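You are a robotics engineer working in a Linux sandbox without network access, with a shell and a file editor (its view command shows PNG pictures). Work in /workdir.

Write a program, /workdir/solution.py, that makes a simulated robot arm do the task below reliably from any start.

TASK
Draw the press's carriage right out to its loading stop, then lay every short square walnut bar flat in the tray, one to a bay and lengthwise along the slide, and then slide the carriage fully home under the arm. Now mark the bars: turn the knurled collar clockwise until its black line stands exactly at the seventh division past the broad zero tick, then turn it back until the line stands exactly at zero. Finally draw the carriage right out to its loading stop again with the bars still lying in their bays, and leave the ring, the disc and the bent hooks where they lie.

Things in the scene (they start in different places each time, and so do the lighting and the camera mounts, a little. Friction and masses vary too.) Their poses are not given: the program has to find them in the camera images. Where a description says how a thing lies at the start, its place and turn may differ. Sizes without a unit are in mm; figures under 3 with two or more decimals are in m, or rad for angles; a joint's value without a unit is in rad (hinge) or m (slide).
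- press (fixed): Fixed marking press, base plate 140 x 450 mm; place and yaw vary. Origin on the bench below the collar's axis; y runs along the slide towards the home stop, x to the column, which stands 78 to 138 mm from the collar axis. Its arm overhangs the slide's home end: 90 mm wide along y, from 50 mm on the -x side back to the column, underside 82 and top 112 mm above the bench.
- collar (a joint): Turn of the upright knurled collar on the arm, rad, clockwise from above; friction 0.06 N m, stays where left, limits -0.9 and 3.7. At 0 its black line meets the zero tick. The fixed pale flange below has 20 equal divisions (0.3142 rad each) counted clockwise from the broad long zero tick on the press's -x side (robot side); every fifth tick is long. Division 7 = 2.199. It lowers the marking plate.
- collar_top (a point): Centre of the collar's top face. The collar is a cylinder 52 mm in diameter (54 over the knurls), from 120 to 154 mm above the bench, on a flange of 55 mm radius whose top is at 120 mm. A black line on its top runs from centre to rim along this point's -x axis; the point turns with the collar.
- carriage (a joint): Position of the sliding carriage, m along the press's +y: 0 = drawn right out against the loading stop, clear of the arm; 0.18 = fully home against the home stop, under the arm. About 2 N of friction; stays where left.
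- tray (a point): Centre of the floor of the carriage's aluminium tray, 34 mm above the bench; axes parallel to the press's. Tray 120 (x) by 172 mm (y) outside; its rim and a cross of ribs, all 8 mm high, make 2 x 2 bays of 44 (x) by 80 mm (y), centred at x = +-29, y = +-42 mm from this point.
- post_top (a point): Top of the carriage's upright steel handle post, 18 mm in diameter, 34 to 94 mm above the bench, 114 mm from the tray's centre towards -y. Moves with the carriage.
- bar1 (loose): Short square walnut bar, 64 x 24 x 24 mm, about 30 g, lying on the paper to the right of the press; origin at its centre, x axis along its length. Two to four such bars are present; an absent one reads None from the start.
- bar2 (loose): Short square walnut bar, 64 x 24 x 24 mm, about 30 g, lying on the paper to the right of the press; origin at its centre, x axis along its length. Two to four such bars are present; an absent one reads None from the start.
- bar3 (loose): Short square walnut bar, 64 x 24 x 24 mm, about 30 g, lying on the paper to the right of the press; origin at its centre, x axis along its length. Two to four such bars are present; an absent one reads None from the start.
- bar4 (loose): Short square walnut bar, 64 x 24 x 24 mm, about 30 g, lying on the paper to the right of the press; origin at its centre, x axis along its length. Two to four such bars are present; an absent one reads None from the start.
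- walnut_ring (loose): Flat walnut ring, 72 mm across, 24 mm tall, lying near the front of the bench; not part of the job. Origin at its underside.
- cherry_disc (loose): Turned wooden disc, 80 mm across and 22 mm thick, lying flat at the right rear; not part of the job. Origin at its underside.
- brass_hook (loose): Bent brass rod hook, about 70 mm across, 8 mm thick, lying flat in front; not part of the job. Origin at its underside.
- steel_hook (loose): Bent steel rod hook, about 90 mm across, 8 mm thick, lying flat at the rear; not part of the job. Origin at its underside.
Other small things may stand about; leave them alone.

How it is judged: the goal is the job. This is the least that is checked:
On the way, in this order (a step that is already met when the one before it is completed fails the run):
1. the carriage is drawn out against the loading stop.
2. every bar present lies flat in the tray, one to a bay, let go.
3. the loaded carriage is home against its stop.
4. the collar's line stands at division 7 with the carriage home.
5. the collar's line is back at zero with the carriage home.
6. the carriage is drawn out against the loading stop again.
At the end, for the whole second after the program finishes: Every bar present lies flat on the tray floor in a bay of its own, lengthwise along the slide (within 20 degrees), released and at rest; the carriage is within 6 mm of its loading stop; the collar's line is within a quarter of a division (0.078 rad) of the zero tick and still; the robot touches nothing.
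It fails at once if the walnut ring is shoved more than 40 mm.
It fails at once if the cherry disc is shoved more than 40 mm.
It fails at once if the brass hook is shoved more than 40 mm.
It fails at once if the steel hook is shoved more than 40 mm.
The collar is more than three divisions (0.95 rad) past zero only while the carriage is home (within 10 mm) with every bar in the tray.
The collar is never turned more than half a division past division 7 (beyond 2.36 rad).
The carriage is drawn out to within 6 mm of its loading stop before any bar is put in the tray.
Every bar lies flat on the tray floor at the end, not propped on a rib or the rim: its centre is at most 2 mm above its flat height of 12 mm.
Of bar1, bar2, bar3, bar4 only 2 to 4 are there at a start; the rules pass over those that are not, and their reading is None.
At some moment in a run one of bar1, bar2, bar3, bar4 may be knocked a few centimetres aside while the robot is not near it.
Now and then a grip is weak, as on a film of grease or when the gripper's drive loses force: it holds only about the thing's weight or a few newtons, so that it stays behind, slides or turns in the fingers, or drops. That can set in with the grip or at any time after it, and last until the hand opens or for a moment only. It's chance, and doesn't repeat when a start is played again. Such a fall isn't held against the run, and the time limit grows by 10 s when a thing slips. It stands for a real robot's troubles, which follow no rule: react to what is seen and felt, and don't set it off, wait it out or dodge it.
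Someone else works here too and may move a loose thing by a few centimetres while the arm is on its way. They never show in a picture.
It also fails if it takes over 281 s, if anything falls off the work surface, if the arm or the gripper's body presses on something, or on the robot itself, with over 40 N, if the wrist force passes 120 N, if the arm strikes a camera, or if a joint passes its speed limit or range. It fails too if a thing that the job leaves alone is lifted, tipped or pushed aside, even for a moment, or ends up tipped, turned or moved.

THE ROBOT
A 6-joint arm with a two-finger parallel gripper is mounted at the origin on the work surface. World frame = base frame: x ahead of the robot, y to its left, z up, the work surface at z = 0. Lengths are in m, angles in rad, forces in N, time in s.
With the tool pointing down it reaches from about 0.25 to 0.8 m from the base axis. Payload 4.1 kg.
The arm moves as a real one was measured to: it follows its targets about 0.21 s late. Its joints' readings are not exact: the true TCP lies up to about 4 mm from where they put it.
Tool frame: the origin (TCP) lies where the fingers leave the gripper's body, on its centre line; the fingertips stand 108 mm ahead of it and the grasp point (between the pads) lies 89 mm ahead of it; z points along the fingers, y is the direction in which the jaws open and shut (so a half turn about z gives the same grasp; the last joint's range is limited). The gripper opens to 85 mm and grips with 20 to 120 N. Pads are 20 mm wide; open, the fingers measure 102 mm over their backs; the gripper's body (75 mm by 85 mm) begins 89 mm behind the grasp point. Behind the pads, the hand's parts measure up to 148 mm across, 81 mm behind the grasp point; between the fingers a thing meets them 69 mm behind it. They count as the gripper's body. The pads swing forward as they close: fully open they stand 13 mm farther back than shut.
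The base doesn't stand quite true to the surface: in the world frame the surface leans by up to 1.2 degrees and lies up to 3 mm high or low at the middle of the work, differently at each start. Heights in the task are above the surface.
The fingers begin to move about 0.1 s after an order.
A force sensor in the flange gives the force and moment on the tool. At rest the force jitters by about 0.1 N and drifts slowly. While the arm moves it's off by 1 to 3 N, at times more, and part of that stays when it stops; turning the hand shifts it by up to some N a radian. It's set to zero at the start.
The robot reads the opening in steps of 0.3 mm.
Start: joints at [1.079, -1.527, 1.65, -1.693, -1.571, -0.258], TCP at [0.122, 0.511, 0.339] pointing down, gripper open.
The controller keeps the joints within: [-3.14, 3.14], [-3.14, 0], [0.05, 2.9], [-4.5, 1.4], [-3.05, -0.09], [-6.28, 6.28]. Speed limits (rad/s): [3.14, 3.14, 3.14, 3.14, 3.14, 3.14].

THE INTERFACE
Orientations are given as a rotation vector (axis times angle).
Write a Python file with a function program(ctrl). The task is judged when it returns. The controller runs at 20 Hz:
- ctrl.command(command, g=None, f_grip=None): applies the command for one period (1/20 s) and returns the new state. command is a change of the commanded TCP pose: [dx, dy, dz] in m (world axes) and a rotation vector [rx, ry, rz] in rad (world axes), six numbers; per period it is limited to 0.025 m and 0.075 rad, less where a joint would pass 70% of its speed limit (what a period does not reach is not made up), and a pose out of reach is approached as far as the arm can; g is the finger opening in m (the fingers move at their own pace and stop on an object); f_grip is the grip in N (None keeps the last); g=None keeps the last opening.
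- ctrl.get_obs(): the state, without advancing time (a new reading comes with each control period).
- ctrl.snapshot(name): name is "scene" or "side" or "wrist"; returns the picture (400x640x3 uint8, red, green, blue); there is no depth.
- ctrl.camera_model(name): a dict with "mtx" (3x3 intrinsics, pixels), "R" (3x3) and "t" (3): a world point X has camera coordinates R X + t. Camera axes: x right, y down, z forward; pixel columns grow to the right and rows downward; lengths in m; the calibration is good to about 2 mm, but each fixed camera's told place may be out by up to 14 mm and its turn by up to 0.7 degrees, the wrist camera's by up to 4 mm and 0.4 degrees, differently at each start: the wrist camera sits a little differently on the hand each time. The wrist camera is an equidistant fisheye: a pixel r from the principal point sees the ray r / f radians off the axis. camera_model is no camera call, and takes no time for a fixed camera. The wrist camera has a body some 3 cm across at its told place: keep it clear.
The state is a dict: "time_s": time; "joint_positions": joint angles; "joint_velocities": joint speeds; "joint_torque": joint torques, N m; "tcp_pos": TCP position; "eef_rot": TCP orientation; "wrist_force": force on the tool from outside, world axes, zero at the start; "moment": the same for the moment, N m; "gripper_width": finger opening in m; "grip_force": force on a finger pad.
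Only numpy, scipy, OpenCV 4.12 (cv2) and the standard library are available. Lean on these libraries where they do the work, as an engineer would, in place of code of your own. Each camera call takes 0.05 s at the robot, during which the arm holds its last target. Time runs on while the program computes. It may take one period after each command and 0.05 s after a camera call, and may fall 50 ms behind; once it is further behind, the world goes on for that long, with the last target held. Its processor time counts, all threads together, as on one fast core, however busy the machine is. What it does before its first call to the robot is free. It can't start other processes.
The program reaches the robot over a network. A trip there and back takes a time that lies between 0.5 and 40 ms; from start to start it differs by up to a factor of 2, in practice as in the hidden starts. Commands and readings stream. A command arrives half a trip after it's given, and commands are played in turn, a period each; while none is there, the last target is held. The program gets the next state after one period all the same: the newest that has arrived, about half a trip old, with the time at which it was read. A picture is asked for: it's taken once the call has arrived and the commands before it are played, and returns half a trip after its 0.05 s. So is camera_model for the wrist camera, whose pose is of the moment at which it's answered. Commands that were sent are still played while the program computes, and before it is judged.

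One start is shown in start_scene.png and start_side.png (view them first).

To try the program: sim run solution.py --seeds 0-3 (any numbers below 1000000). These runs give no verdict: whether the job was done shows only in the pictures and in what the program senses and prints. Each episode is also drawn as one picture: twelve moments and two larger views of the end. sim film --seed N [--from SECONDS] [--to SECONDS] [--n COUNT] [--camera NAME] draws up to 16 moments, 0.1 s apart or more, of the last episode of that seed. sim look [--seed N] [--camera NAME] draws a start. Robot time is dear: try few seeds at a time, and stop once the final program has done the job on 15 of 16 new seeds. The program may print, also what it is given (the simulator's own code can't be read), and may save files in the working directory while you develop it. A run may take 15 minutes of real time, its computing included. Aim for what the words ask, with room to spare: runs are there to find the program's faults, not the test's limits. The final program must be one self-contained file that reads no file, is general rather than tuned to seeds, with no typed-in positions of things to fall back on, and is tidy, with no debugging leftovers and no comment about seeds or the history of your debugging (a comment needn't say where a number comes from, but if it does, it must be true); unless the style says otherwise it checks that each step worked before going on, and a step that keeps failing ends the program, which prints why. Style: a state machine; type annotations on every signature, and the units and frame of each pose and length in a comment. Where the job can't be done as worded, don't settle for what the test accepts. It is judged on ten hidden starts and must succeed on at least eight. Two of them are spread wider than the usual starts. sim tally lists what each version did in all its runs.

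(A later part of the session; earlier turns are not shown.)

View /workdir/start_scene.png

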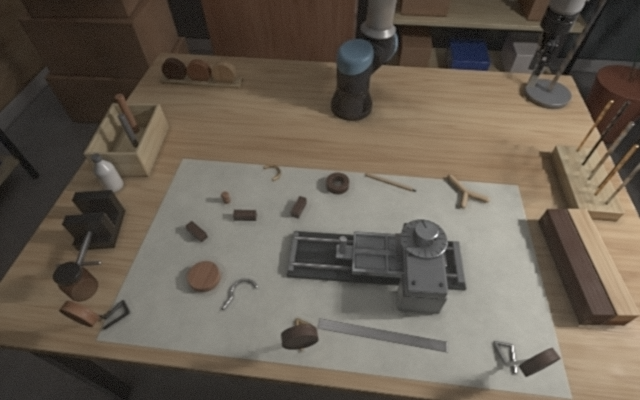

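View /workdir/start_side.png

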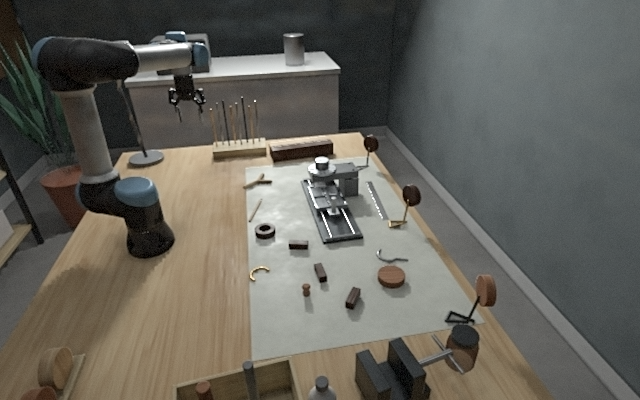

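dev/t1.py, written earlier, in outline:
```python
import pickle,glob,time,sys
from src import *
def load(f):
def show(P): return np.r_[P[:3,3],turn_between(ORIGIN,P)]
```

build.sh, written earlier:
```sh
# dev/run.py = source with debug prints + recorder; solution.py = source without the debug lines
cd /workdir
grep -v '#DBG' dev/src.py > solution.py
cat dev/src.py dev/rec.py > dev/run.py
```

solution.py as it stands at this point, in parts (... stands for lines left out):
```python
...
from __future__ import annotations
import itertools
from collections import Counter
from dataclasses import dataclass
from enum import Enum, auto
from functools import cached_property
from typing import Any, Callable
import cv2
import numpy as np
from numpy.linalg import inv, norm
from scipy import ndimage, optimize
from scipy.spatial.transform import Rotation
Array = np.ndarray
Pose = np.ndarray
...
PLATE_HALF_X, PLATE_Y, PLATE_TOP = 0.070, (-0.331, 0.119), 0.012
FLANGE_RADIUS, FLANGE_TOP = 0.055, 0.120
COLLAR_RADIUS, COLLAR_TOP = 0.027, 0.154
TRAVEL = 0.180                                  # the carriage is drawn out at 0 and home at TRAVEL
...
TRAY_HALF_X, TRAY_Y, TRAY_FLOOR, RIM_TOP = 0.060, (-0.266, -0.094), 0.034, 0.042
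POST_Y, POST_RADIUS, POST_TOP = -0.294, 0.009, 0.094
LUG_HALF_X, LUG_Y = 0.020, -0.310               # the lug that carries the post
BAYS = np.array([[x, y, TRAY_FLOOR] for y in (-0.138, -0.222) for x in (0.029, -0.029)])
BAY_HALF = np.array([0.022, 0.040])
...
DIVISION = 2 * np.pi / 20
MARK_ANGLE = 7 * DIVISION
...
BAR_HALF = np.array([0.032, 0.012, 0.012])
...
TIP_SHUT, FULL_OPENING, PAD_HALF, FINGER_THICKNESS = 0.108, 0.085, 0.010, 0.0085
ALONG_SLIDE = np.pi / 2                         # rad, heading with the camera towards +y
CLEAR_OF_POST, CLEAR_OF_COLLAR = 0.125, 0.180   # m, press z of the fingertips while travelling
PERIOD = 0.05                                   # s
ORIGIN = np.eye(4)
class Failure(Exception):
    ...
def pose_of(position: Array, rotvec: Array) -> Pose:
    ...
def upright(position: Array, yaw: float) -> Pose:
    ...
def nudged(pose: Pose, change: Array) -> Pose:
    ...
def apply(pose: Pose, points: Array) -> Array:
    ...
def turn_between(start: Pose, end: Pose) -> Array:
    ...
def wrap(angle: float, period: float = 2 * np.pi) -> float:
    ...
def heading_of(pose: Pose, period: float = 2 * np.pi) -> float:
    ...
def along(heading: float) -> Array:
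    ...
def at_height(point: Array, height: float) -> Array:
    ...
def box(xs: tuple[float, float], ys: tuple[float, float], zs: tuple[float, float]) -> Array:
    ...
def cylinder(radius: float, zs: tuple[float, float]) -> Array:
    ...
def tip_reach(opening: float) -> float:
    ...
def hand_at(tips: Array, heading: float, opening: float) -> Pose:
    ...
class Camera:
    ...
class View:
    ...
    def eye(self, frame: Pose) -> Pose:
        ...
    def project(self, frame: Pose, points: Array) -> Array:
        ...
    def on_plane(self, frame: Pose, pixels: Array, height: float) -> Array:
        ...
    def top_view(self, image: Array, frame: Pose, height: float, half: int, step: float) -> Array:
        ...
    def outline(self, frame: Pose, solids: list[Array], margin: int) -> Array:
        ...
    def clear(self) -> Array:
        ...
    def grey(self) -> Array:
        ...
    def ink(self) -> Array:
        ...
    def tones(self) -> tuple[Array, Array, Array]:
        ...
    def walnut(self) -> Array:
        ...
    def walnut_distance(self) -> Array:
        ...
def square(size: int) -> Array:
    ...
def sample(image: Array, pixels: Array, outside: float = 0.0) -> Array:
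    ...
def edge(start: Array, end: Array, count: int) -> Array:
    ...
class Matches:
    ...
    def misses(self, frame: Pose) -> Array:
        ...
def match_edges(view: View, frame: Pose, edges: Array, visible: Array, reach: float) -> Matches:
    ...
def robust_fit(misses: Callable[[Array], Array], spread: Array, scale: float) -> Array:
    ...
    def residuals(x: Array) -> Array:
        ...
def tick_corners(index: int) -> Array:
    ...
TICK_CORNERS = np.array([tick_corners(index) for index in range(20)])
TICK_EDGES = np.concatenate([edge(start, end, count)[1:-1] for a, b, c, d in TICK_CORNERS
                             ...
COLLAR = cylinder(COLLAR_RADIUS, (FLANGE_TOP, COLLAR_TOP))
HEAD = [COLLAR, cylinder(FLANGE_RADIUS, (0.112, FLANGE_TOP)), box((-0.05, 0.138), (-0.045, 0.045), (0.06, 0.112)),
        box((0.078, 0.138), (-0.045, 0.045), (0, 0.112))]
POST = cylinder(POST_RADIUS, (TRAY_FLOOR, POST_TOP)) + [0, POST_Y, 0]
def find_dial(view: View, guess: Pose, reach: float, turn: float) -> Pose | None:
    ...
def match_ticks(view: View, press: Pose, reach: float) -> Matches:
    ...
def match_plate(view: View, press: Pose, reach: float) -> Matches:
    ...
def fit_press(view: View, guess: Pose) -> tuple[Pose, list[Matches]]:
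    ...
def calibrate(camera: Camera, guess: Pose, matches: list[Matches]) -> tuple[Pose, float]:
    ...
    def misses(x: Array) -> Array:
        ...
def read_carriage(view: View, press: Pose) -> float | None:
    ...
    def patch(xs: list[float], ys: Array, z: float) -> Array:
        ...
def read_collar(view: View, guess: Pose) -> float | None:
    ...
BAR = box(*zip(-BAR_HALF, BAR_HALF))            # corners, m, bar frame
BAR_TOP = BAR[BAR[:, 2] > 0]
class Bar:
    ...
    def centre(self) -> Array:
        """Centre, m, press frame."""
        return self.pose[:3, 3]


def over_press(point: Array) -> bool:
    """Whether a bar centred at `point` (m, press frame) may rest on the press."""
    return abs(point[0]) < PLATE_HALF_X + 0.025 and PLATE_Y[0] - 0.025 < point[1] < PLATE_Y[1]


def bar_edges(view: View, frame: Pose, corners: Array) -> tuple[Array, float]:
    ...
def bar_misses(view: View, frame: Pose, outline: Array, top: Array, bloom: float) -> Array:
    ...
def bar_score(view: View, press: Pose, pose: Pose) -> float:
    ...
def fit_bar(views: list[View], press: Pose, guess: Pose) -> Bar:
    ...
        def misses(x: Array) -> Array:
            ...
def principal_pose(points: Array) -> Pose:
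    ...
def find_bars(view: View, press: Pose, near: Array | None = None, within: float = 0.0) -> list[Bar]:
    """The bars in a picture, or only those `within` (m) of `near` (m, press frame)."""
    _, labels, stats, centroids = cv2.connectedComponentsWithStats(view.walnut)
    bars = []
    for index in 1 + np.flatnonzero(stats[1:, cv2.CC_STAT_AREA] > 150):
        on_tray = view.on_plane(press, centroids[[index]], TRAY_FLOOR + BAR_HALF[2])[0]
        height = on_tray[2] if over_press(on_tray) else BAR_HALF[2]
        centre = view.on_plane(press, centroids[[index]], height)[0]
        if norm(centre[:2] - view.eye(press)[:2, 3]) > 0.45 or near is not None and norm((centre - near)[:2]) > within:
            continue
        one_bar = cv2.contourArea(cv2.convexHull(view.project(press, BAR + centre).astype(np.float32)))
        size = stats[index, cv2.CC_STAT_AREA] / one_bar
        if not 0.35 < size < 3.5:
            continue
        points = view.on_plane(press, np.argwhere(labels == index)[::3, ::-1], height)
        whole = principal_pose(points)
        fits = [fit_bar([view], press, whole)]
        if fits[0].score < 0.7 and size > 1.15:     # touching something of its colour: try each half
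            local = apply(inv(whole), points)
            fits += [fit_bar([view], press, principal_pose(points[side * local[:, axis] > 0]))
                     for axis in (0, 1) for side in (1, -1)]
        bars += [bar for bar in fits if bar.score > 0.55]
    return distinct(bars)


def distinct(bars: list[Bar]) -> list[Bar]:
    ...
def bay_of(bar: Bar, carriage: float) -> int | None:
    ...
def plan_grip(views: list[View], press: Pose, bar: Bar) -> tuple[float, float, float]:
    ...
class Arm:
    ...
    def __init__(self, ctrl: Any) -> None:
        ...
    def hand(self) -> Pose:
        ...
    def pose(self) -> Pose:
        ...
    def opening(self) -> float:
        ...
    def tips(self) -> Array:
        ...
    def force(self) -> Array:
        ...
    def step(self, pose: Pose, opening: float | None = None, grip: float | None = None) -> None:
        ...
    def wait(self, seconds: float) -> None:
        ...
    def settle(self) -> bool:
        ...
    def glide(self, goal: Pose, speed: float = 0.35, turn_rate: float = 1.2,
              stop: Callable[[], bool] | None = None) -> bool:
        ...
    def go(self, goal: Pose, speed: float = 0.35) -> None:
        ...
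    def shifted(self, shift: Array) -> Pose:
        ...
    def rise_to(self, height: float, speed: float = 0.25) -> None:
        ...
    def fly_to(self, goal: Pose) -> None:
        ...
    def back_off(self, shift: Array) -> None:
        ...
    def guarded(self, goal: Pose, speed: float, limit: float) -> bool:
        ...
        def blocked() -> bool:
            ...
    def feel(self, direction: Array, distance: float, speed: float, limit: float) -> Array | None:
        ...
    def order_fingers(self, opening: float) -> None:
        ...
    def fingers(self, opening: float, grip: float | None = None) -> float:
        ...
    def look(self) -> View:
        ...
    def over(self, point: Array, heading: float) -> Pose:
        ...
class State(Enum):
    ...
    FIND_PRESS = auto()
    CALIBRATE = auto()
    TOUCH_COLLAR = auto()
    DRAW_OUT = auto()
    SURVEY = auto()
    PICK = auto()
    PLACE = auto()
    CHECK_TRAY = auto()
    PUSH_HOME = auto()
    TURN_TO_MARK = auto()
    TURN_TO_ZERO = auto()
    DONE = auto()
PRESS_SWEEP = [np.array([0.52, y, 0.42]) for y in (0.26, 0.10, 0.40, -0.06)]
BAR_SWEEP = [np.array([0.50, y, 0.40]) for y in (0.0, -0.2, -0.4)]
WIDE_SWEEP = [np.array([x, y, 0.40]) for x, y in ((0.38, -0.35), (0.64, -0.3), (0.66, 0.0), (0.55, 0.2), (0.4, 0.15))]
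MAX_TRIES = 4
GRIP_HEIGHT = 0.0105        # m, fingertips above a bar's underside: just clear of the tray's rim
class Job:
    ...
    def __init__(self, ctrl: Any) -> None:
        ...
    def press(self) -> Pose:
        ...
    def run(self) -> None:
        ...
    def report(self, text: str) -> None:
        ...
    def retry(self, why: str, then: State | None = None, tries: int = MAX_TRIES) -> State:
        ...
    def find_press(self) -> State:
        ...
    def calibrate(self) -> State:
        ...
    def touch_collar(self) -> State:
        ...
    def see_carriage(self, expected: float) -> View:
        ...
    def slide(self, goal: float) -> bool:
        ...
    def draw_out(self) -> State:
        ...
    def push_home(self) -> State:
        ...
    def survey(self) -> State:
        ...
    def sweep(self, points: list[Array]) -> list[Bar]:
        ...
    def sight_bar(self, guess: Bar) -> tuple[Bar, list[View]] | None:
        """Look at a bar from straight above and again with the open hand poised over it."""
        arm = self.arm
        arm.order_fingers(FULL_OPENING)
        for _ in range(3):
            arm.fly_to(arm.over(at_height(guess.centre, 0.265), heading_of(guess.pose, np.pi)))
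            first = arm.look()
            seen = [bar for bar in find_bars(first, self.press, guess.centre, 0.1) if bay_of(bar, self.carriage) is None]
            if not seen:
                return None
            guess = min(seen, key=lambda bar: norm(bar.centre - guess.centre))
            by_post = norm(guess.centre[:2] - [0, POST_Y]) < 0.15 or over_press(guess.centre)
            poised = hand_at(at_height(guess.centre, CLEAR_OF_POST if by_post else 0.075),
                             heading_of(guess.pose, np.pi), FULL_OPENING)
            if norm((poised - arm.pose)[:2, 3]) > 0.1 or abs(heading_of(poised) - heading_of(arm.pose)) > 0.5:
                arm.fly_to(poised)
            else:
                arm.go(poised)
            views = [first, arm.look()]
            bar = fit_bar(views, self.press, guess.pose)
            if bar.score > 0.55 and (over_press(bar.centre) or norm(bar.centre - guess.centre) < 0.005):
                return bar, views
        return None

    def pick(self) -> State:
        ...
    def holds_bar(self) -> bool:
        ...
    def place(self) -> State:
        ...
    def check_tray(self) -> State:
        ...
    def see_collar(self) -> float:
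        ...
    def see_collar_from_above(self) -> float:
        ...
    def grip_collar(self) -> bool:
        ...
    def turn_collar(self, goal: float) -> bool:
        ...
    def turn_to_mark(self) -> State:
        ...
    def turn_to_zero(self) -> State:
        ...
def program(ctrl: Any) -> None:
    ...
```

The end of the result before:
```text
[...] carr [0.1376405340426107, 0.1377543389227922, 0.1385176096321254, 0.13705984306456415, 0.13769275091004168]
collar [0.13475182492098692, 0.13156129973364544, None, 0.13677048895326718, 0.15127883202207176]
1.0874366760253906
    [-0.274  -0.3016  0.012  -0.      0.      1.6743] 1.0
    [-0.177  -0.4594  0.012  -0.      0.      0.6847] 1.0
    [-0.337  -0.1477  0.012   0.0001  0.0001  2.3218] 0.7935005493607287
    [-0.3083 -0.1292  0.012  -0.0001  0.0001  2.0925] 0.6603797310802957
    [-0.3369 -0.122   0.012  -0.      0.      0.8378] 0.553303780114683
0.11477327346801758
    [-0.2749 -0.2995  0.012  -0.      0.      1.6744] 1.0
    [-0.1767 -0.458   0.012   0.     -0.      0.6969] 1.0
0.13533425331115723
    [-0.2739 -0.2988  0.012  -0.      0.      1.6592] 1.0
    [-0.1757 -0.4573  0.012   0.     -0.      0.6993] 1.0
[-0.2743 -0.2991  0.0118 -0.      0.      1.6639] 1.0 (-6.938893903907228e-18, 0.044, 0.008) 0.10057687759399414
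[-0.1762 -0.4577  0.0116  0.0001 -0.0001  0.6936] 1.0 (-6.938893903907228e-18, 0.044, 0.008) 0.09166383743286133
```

```bash
cd /workdir; python3 - <<'E'
s=open('dev/src.py').read()
s=s.replace('''        whole = principal_pose(points)
        fits = [fit_bar([view], press, whole)]
        if fits[0].score < 0.7 and size > 1.15:     # touching something of its colour: try each half
            local = apply(inv(whole), points)
            fits += [fit_bar([view], press, principal_pose(points[side * local[:, axis] > 0]))
                     for axis in (0, 1) for side in (1, -1)]
        bars += [bar for bar in fits if bar.score > 0.55]
''','''        hull = cv2.convexHull(points[:, :2].astype(np.float32))
        if cv2.contourArea(hull) > 0.72 * np.pi * cv2.minEnclosingCircle(1000 * hull)[1] ** 2 / 1e6:
            continue                                # round: the ring, the disc or a peg
        whole = principal_pose(points)
        fits = [fit_bar([view], press, whole)]
        if fits[0].score < 0.8 and size > 1.15:     # it may touch something of its colour: try each half
            local = apply(inv(whole), points)
            fits += [fit_bar([view], press, principal_pose(points[side * local[:, axis] > 0]))
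                     for axis in (0, 1) for side in (1, -1)]
        bars += [bar for bar in fits if bar.credible]
''')
s=s.replace('''        return self.pose[:3, 3]

''','''        return self.pose[:3, 3]

    @property
    def credible(self) -> bool:
        """Whether this is taken for a bar; less is asked on the press, where no other wood lies."""
        return self.score > (0.5 if over_press(self.centre) else 0.75)

''',1)
s=s.replace("if bar.score > 0.55 and (over","if bar.credible and (over")
open('dev/src.py','w').write(s)
E
OMP_NUM_THREADS=1 python3 dev/t1.py | grep  '^    \['; sh dev/build.sh; sim run dev/run.py --seeds 1
```

```text
    [-0.2231 -0.7706  0.012  -0.     -0.      1.594 ] 1.0
    [-0.0567 -0.6032  0.012   0.      0.      0.2426] 1.0
    [-0.0916 -0.7989  0.012   0.     -0.      1.5291] 1.0
    [ 0.0891 -0.5595  0.012   0.      0.     -0.2174] 1.0
    [-0.0562 -0.6026  0.012   0.      0.      0.2559] 1.0
    [-0.2237 -0.7701  0.012  -0.     -0.      1.604 ] 1.0
    [-0.0924 -0.8011  0.012  -0.     -0.      1.5524] 0.8944444444444444
    [ 0.09   -0.5597  0.012  -0.      0.     -0.2161] 1.0
    [-0.0556 -0.6029  0.012   0.      0.      0.2494] 1.0
    [-0.274  -0.3016  0.012  -0.      0.      1.6743] 1.0
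    [-0.177  -0.4594  0.012  -0.      0.      0.6847] 1.0
    [-0.2749 -0.2995  0.012  -0.      0.      1.6744] 1.0
    [-0.1767 -0.458   0.012   0.     -0.      0.6969] 1.0
    [-0.2739 -0.2988  0.012  -0.      0.      1.6592] 1.0
    [-0.1757 -0.4573  0.012   0.     -0.      0.6993] 1.0
seed 1: ran (132.26 s, 0.34 s of it while the program computed)
  peaks (forces smoothed over 0.04 s; joint_speed as a share of its limit): {'wrist_N': 18.56, 'joint_speed': 0.44}; upsets: ['bar3 knocked at 41.4 s']
  printed:
    cal [0.8219 1.8891 0.    ] [-0.0021  0.0009  0.0105] 0.9998933744696507 [ 0.5315  0.3201 -0.0009] [0.0028 0.0144 0.1103]
      8.8 s CALIBRATE: press at [0.531 0.32 ] m, fitted to 0.20 pixels
    touch 3.355600196847414
    stop -1.1849587482795076 0.0840588755762578 [-6.4477 11.2314 11.1253]
     22.6 s DRAW_OUT: carriage at -0.9 mm
     27.3 s SURVEY: 4 loose bars, 0 in bays
        [ 0.0866 -0.5597  0.012 ] 1.0
        [-0.0589 -0.6029  0.012 ] 1.0
        [-0.2264 -0.7692  0.012 ] 1.0
        [-0.0948 -0.8004  0.012 ] 1.0
      sight [ 0.0867 -0.5597  0.0119] 1.0 [ 0.087  -0.5598  0.0131] 1.0 2.93048006823752
      grip -6.938893903907228e-18 0.044 0.008
      floor 10.07676734107138 0.02088
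       tray [ 0.0291 -0.1364  0.046 ] 1.5526193305841345 0.7277777777777779 -0.0009999999999999454
     42.2 s CHECK_TRAY: 1 of 4 bars lie in bays
      sight [-0.0586 -0.6026  0.012 ] 1.0 [-0.0588 -0.6025  0.0133] 1.0 0.24149826652879214
      grip -6.938893903907228e-18 0.044 0.008
      floor 10.12358091114908 0.021228
       tray [-0.0296 -0.1366  0.046 ] 1.598601509517602 0.7555555555555555 -0.0010000000000000009
       tray [ 0.029  -0.1387  0.046 ] 1.5589389306175543 0.7555555555555555 -0.0010000000000000009
     57.2 s CHECK_TRAY: 2 of 4 bars lie in bays
      sight [-0.0944 -0.7994  0.012 ] 1.0 [-0.0944 -0.7996  0.013 ] 0.9722222222222222 1.5324740133834294
      grip -6.938893903907228e-18 0.044 0.008
      floor 8.892606751311844 0.021228
       tray [ 0.029  -0.2228  0.0459] 1.5631176206879085 1.0 -0.0009999999999999454
       tray [-0.0295 -0.1377  0.046 ] 1.5738292823720124 0.7555555555555555 -0.0009999999999999454
       tray [ 0.0288 -0.1391  0.046 ] 1.5495636376084851 0.7555555555555555 -0.0009999999999999454
     72.9 s CHECK_TRAY: 3 of 4 bars lie in bays
      sight [-0.2625 -0.7094  0.012 ] 1.0 [-0.2617 -0.7102  0.0137] 1.0 1.6228689086491832
      grip -6.938893903907228e-18 0.044 0.008
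      floor 10.250168700160197 0.021228
       tray [ 0.0289 -0.2227  0.0459] 1.5662504424808215 1.0 -0.0008813565601868412
       tray [-0.0289 -0.223   0.0459] 1.5690280358058946 1.0 -0.0008813565601868412
       tray [-0.0296 -0.1377  0.046 ] 1.573847845675774 0.7555555555555555 -0.0008813565601868412
       tray [ 0.0289 -0.1383  0.046 ] 1.5777757208358463 0.7555555555555555 -0.0008813565601868412
     89.0 s CHECK_TRAY: 4 of 4 bars lie in bays
    stop 179.25502007844543 -0.0008813565601868412 [  0.3983 -10.3151  -0.5679]
     98.4 s PUSH_HOME: carriage at 179.2 mm
      collar -0.08383064395926491 -0.06791659270181327 [-0.9385  6.8872  5.2745] 0.05046
      collar 1.016984560536509 1.0320834072981873 [1.348  2.8815 3.2998] 0.05046
      collar 2.0930728614396155 2.1142137042745315 [-0.1612  0.3723  2.7061] 0.05046
      collar 2.1995180996637167 2.220255700347771 [-0.0729  0.3248  1.8849] 0.05046
    110.0 s TURN_TO_MARK: line at division 7.00
      collar 2.1997345416874134 2.2202557003477703 [-0.1347  0.5646  2.1987] 0.05046
      collar 1.099795815441162 1.1202557003477702 [0.7021 3.504  2.7948] 0.05046
      collar 0.10492233462654849 0.12045988490660875 [-1.1826  5.3286  5.0126] 0.05046
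      collar -0.0015700012823881616 0.015537550280059875 [-1.2399  6.5761  5.1633] 0.05046
    117.5 s TURN_TO_ZERO: line at division -0.00
      released 0.01468787762210498
    stop -0.988893621774678 0.17917707973430833 [-7.034  11.4699 13.0319]
    130.6 s DRAW_OUT: carriage at -0.9 mm
       tray [ 0.029  -0.2227  0.0459] 1.5619463660635462 1.0 -0.0008807407468079398
       tray [-0.0292 -0.223   0.0459] 1.5605746717216846 1.0 -0.0008807407468079398
       tray [-0.0294 -0.1379  0.046 ] 1.572041540849505 0.7555555555555555 -0.0008807407468079398
       tray [ 0.029  -0.1389  0.046 ] 1.5803770966257862 0.7555555555555555 -0.0008807407468079398
    130.9 s CHECK_TRAY: 4 of 4 bars lie in bays
    130.9 s DONE: OK
    data/r_18049256.pkl
seed 1 drawn, picture: /workdir/pics/film_16_1.png
1 run
```

View /workdir/pics/film_16_1.png

```bash
cd /workdir; cat > dev/t3.py <<'E'
from t1 import *
def loadr(f):
    L,TR=pickle.load(open(f,'rb'))
    return [(d['t'],d['st'],View(Camera(d['K'],d['mount']),d['rgb'],d['hand'],d['op']),d['press']) for d in L],TR
def sheet(ims,n=3,f='m.png'):
    while len(ims)%n: ims.append(0*ims[0])
    cv2.imwrite(f,np.vstack([np.hstack(ims[i:i+n]) for i in range(0,len(ims),n)])[...,::-1])
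if __name__=='__main__':
    L,TR=loadr(sys.argv[1]); print([(i,round(l[0]),l[1]) for i,l in enumerate(L)])
    ims=[]
    for i in map(int,sys.argv[2:]):
        t,st,v,P=L[i]; im=draw(v,P,find_bars(v,P)) if st in('PICK','CHECK_TRAY','SURVEY','PLACE') else v.rgb.copy(); cv2.putText(im,f'{i} {st} {t:.1f}',(5,15),0,.5,(255,255,0)); ims.append(im)
    if ims: sheet(ims)
E
python3 dev/t3.py data/r_18049256.pkl 1 2 3 5 9 10 11 12 24 25 27 30
python3 - <<'E'
import pickle,numpy as np
np.set_printoptions(precision=2,suppress=True,linewidth=170)
TR=pickle.load(open('/workdir/data/r_18049256.pkl','rb'))[1]*[1,1e3,1e3,1e3,1,1,1,1e3,1]
for a,b,s in((11,12.6,1),(15.5,21,3),(32,40,3)): print(TR[(TR[:,0]>a)&(TR[:,0]<b)][::s])
E
```

View /workdir/m.png

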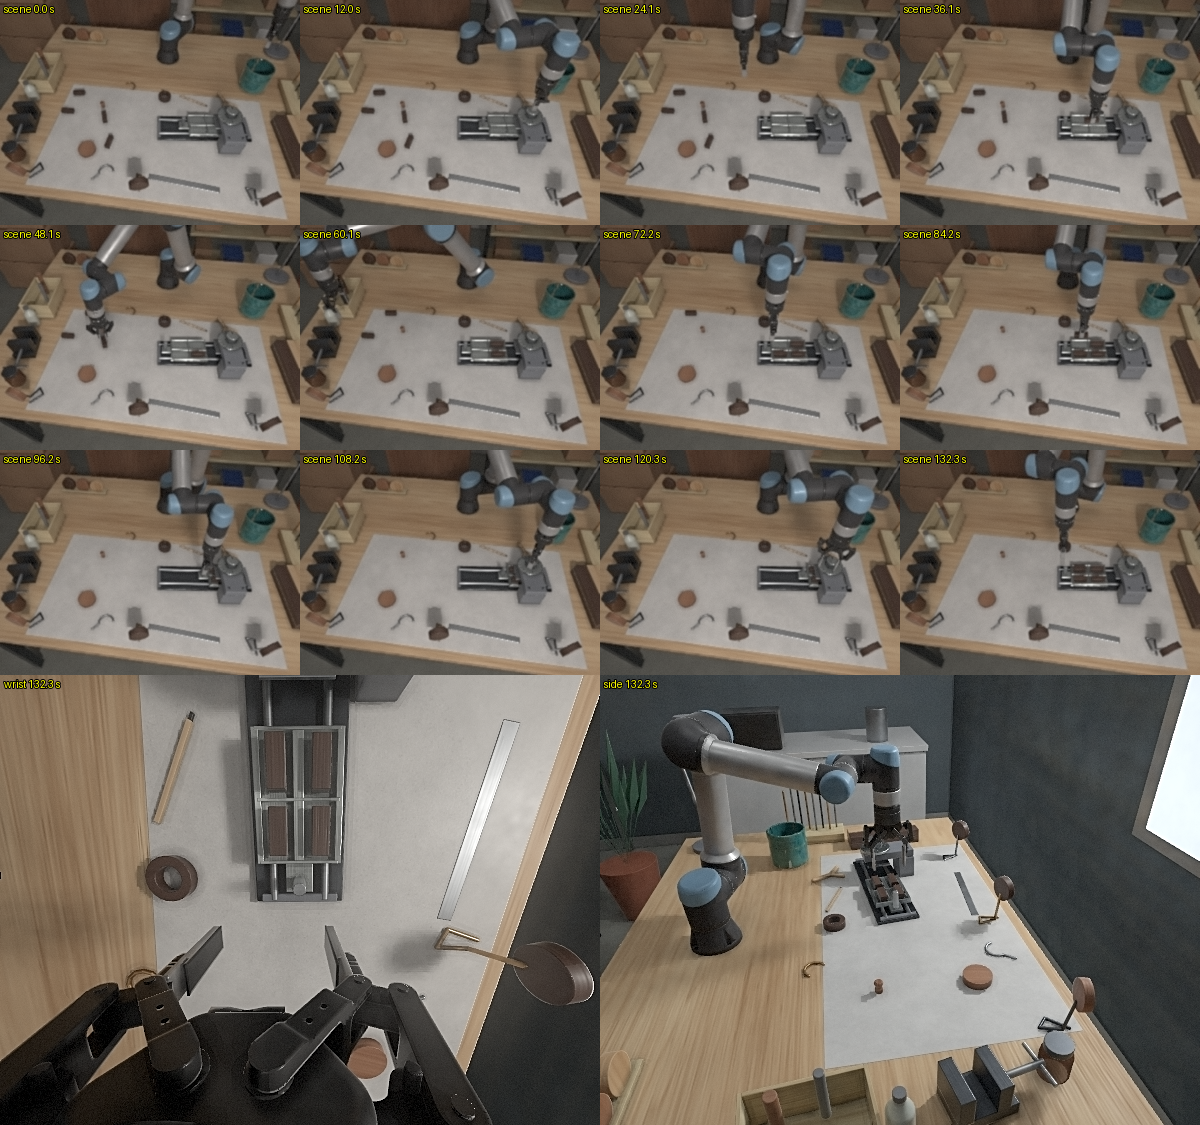

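```text
[(0, 2, 'FIND_PRESS'), (1, 5, 'CALIBRATE'), (2, 7, 'CALIBRATE'), (3, 9, 'CALIBRATE'), (4, 14, 'TOUCH_COLLAR'), (5, 23, 'DRAW_OUT'), (6, 24, 'SURVEY'), (7, 26, 'SURVEY'), (8, 27, 'SURVEY'), (9, 30, 'PICK'), (10, 31, 'PICK'), (11, 37, 'PLACE'), (12, 42, 'CHECK_TRAY'), (13, 44, 'PICK'), (14, 46, 'PICK'), (15, 52, 'PLACE'), (16, 57, 'CHECK_TRAY'), (17, 60, 'PICK'), (18, 61, 'PICK'), (19, 68, 'PLACE'), (20, 73, 'CHECK_TRAY'), (21, 76, 'PICK'), (22, 78, 'PICK'), (23, 84, 'PLACE'), (24, 89, 'CHECK_TRAY'), (25, 98, 'PUSH_HOME'), (26, 100, 'TURN_TO_MARK'), (27, 103, 'TURN_TO_MARK'), (28, 106, 'TURN_TO_MARK'), (29, 109, 'TURN_TO_MARK'), (30, 110, 'TURN_TO_MARK'), (31, 111, 'TURN_TO_ZERO'), (32, 114, 'TURN_TO_ZERO'), (33, 116, 'TURN_TO_ZERO'), (34, 117, 'TURN_TO_ZERO'), (35, 120, 'TURN_TO_ZERO'), (36, 131, 'DRAW_OUT'), (37, 131, 'CHECK_TRAY')]
[[ 11.03   0.04  -0.04 164.84   1.35   1.36  -0.07   0.     0.  ]
 [ 11.07  -0.01  -0.03 163.79   1.25   1.45   0.33   0.     0.  ]
 [ 11.12  -0.02  -0.02 163.14   1.74   1.42  -0.59   0.     0.  ]
 [ 11.18  -0.02  -0.02 162.72   1.43   1.05   0.02   0.     0.  ]
 [ 11.22  -0.01  -0.01 162.45   1.18   0.85  -0.09   0.     0.  ]
 [ 11.28  -0.    -0.01 162.29   1.12   1.06  -0.2    0.     0.  ]
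 [ 11.32  -0.    -0.01 162.19   1.61   0.72  -0.12   0.     0.  ]
 [ 11.38  -0.01   0.   162.09   1.95   0.89   0.12   0.     0.  ]
 [ 11.43   0.    -0.   161.99   1.78   0.93  -0.19   0.     0.  ]
 [ 11.47   0.01   0.   161.83   1.46   0.4   -0.08   0.     0.  ]
 [ 11.53   0.01   0.   161.62   1.5    0.61  -0.18   0.     0.  ]
 [ 11.57   0.01   0.01 161.38   1.68   0.64  -0.09   0.     0.  ]
 [ 11.62   0.    -0.   161.11   1.41   0.65  -0.32   0.     0.  ]
 [ 11.68   0.    -0.   160.83   1.54   0.33  -0.19   0.     0.  ]
 [ 11.72  -0.     0.   160.55   1.27   0.48  -0.04   0.     0.  ]
 [ 11.78  -0.01  -0.   160.26   1.55   1.07  -0.5    0.     0.  ]
 [ 11.82  -0.    -0.   159.97   1.27   0.66  -0.27   0.     0.  ]
 [ 11.88  -0.     0.   159.67   1.15   0.54  -0.08   0.     0.  ]
 [ 11.93  -0.    -0.   159.37   1.45   0.52   0.05   0.     0.  ]
 [ 11.97  -0.     0.   159.08   1.27   0.22  -0.     0.     0.  ]
 [ 12.03  -0.     0.   158.77   1.78   0.21  -0.14   0.     0.  ]
 [ 12.07  -0.     0.01 158.49   1.57   0.59  -0.24   0.     0.  ]
 [ 12.12  -0.     0.01 158.19   1.85   0.38  -0.15   0.     0.  ]
 [ 12.18  -0.    -0.   157.87   1.16   0.68  -0.05   0.     0.  ]
 [ 12.22   0.01  -0.   157.59   1.31   0.93   0.67   0.     0.  ]
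 [ 12.28   0.04   0.   157.36  -0.09   0.38   4.06  -0.     1.89]
 [ 12.32   0.08   0.01 157.32  -1.13   0.02   7.68  -0.     3.7 ]
 [ 12.38   0.09   0.01 157.31  -1.67  -0.25   7.36  -0.     3.6 ]
 [ 12.43   0.01   0.   157.4   -0.12   0.32   3.02   0.     1.21]
 [ 12.47  -0.04  -0.   157.72   1.13   0.96   0.03   0.     0.  ]
 [ 12.53  -0.12  -0.04 159.14   0.91   1.16   0.08   0.     0.  ]
 [ 12.57  -0.14  -0.06 162.4    1.39   1.8   -0.23   0.     0.  ]]
[[  15.53   -0.14 -210.16  125.37    1.34    0.97   -0.14   50.11    0.  ]
 [  15.68   -0.04 -210.    125.08    1.05    1.03   -0.23   50.11    0.  ]
 [  15.83    0.08 -209.97  123.09    0.92    0.95    0.07   50.11    0.  ]
 [  15.98    0.09 -209.96  116.09    0.88    0.74    0.41   50.11    0.  ]
 [  16.13    0.09 -209.95  106.69    0.25    0.74   -0.62   50.11    0.  ]
 [  16.28    0.08 -209.95   96.58    1.49    1.79   -0.44   50.11    0.  ]
 [  16.43    0.09 -209.96   86.34    1.4     1.3     0.52   50.11    0.  ]
 [  16.58    0.   -209.95   76.79    1.07    1.11   -0.39   50.11    0.  ]
 [  16.73   -0.05 -209.94   71.92    1.11    1.29    0.4    50.11    0.  ]
 [  16.88   -0.03 -209.93   70.5     1.21    0.88    0.03   50.11    0.  ]
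 [  17.03   -0.01 -209.94   68.36    1.23    0.78    0.28   37.93    0.  ]
 [  17.18   -0.08 -209.96   66.83   -5.69    1.88   13.99   16.01   32.08]
 [  17.33   -0.1  -209.95   66.98   -2.98    1.68    4.8    16.01   32.36]
 [  17.48   -0.09 -210.1    66.98   -2.42    3.99    4.98   16.01   32.4 ]
 [  17.63   -0.11 -213.57   66.98   -3.01    4.21    5.09   16.01   32.4 ]
 [  17.78   -0.11 -221.74   66.99   -2.89    4.78    6.31   16.01   32.49]
 [  17.93   -0.11 -231.59   67.02   -3.94    5.17    6.8    16.01   32.55]
 [  18.08   -0.12 -241.9    67.03   -3.91    3.92    7.16   16.01   32.6 ]
 [  18.23   -0.13 -252.31   67.06   -5.24    3.72    8.54   16.01   32.66]
 [  18.38   -0.14 -262.76   67.08   -5.34    4.07    9.04   16.01   32.71]
 [  18.53   -0.16 -273.22   67.1    -6.34    3.83   10.43   16.01   32.77]
 [  18.68   -0.17 -282.89   67.12   -5.58    2.65    9.9    16.01   32.81]
 [  18.83   -0.17 -287.89   67.15   -6.      3.44    9.75   16.01   32.79]
 [  18.98   -0.18 -289.37   67.15   -5.56    2.76    9.48   16.01   32.78]
 [  19.13   -0.19 -289.96   67.14   -5.42    2.56    9.51   16.01   32.78]
 [  19.28   -0.19 -290.73   67.14   -5.24    2.88    9.28   16.01   32.78]
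 [  19.43   -0.19 -291.6    67.16   -5.28    2.92    9.45   16.01   32.78]
 [  19.58   -0.19 -292.49   67.15   -5.42    2.63    9.45   16.01   32.78]
 [  19.73   -0.18 -293.39   67.16   -6.19    2.93    9.54   16.01   32.79]
 [  19.88   -0.19 -294.29   67.16   -5.78    2.74    9.28   16.01   32.79]
 [  20.03   -0.19 -295.06   67.15   -6.23    5.44   10.16   16.01   32.86]
 [  20.18   -0.18 -295.23   67.14   -6.45   11.23   11.13   16.01   32.98]
 [  20.33   -0.23 -295.     67.21   -3.54    6.91    5.9    16.01   32.53]
 [  20.48   -0.27 -294.91   67.24   -2.02    3.61    3.46   16.01   32.32]
 [  20.63   -0.18 -295.06   68.31    1.57    0.74    0.02   35.5     0.  ]
 [  20.78   -0.18 -295.04   70.39    1.44    0.38    0.02   50.11    0.  ]
 [  20.93   -0.19 -295.02   70.38    1.53    0.57   -0.02   50.11    0.  ]]
[[  32.01   87.04 -559.85   56.39    1.03    5.72    0.21   43.85    0.  ]
 [  32.16   87.02 -559.85   48.23    1.13    5.96   -0.12   43.85    0.  ]
 [  32.31   87.02 -559.82   39.51    1.04    6.39    0.64   43.85    0.  ]
 [  32.46   87.03 -559.83   30.66    0.84    6.7     0.76   43.85    0.  ]
 [  32.61   87.04 -559.83   21.95    1.32    5.46    0.03   43.85    0.  ]
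 [  32.76   86.93 -559.75   16.09    0.48    6.27    0.85   43.85    0.  ]
 [  32.91   86.95 -559.77   14.22    1.54    6.16    0.46   43.85    0.  ]
 [  33.06   86.98 -559.79   13.13    1.17    5.74    0.39   39.32    0.  ]
 [  33.21   87.16 -559.95   11.89    0.84    6.3     4.3    20.88   42.28]
 [  33.36   87.15 -559.93   11.87    0.54    6.3     4.41   20.88   42.24]
 [  33.51   87.05 -559.85   11.97    0.89    6.05    0.27   20.88   41.91]
 [  33.66   86.82 -559.67   17.37    1.78    6.93   -1.04   20.88   41.91]
 [  33.81   87.01 -559.78   32.89    1.64    7.06   -1.74   20.88   41.91]
 [  33.96   87.14 -559.9    52.66    1.89    4.5    -1.33   20.88   41.91]
 [  34.11   87.19 -559.94   73.55    0.26    6.09   -1.48   20.88   41.91]
 [  34.26   87.22 -559.95   94.71    0.34    5.65    0.63   20.88   41.91]
 [  34.41   87.27 -560.    113.2     0.18    6.6    -0.73   20.88   41.91]
 [  34.56   87.07 -559.45  121.75    1.81    6.06    0.38   20.88   41.91]
 [  34.71   86.02 -552.9   124.06    0.91    3.33   -1.08   20.88   41.91]
 [  34.86   83.22 -531.04  124.69    1.45    2.48   -1.27   20.88   41.91]
 [  35.01   78.77 -495.18  125.01   -0.6     2.3    -0.68   20.88   41.91]
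 [  35.16   73.34 -453.65  125.14    1.41    1.51   -0.57   20.88   41.92]
 [  35.31   67.51 -410.57  125.13    3.81    3.37   -0.66   20.88   41.92]
 [  35.46   61.55 -367.14  125.08    3.45    5.04    1.61   20.88   41.92]
 [  35.61   55.57 -323.63  125.04    2.22    1.6     1.07   20.88   41.91]
 [  35.76   49.56 -280.12  124.98    2.85    2.44   -0.28   20.88   41.91]
 [  35.91   43.56 -236.64  124.93    1.16    2.81    1.61   20.88   41.91]
 [  36.06   37.68 -194.59  124.91    2.18    1.45   -1.86   20.88   41.91]
 [  36.21   32.81 -162.    124.9     1.37    1.72   -2.11   20.88   41.91]
 [  36.36   30.17 -145.8   124.86    1.8     1.01    0.04   20.88   41.91]
 [  36.51   29.28 -140.66  124.83    1.21    0.66   -0.97   20.88   41.91]
 [  36.66   29.05 -139.33  124.82    1.23    0.49   -0.53   20.88   41.91]
 [  36.87   28.98 -138.95  124.8     1.74    0.38   -0.33   20.88   41.91]
 [  37.02   29.09 -138.89  122.61    1.63    0.32    0.71   20.88   41.91]
 [  37.17   29.09 -138.89  114.66    1.64    1.85   -0.02   20.88   41.91]
 [  37.32   29.08 -138.87  103.95    1.22    2.03   -0.1    20.88   41.91]
 [  37.47   29.09 -138.89   92.48    1.56    1.19    0.61   20.88   41.91]
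 [  37.62   29.07 -138.88   80.79    2.3     2.16    0.31   20.88   41.91]
 [  37.77   29.03 -138.88   69.28    1.36    0.68   -0.86   20.88   41.91]
 [  37.92   28.94 -138.88   61.71    1.47    1.54   -0.3    20.88   41.91]
 [  38.07   28.94 -138.88   59.19    1.3     1.59   -0.61   20.88   41.91]
 [  38.22   28.98 -138.88   58.37    1.6     1.19   -0.43   20.88   41.91]
 [  38.37   28.98 -138.88   57.09    1.74    0.33    0.21   20.88   41.91]
 [  38.52   28.98 -138.88   55.43    1.97    1.04   -0.     20.88   41.91]
 [  38.67   28.98 -138.88   53.66    1.7     1.65    0.2    20.88   41.91]
 [  38.82   28.97 -138.88   51.87    1.61    1.09    0.66   20.88   41.91]
 [  38.97   28.97 -138.88   50.07    1.52    0.98    0.18   20.88   41.91]
 [  39.12   28.97 -138.87   48.29    1.18    1.65    0.45   20.88   41.91]
 [  39.27   28.97 -138.88   46.47    0.93    1.57   -0.03   20.88   41.91]
 [  39.42   28.97 -138.88   44.68    0.66    1.25   -0.17   20.88   41.91]
 [  39.57   29.5  -138.89   43.86   -0.77    1.61   11.14   20.88   42.87]
 [  39.72   29.01 -138.87   44.67    1.01    1.54    0.35   33.06    0.  ]
 [  39.87   29.   -138.87   45.54    0.56    1.4     0.24   37.93    0.  ]]
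```

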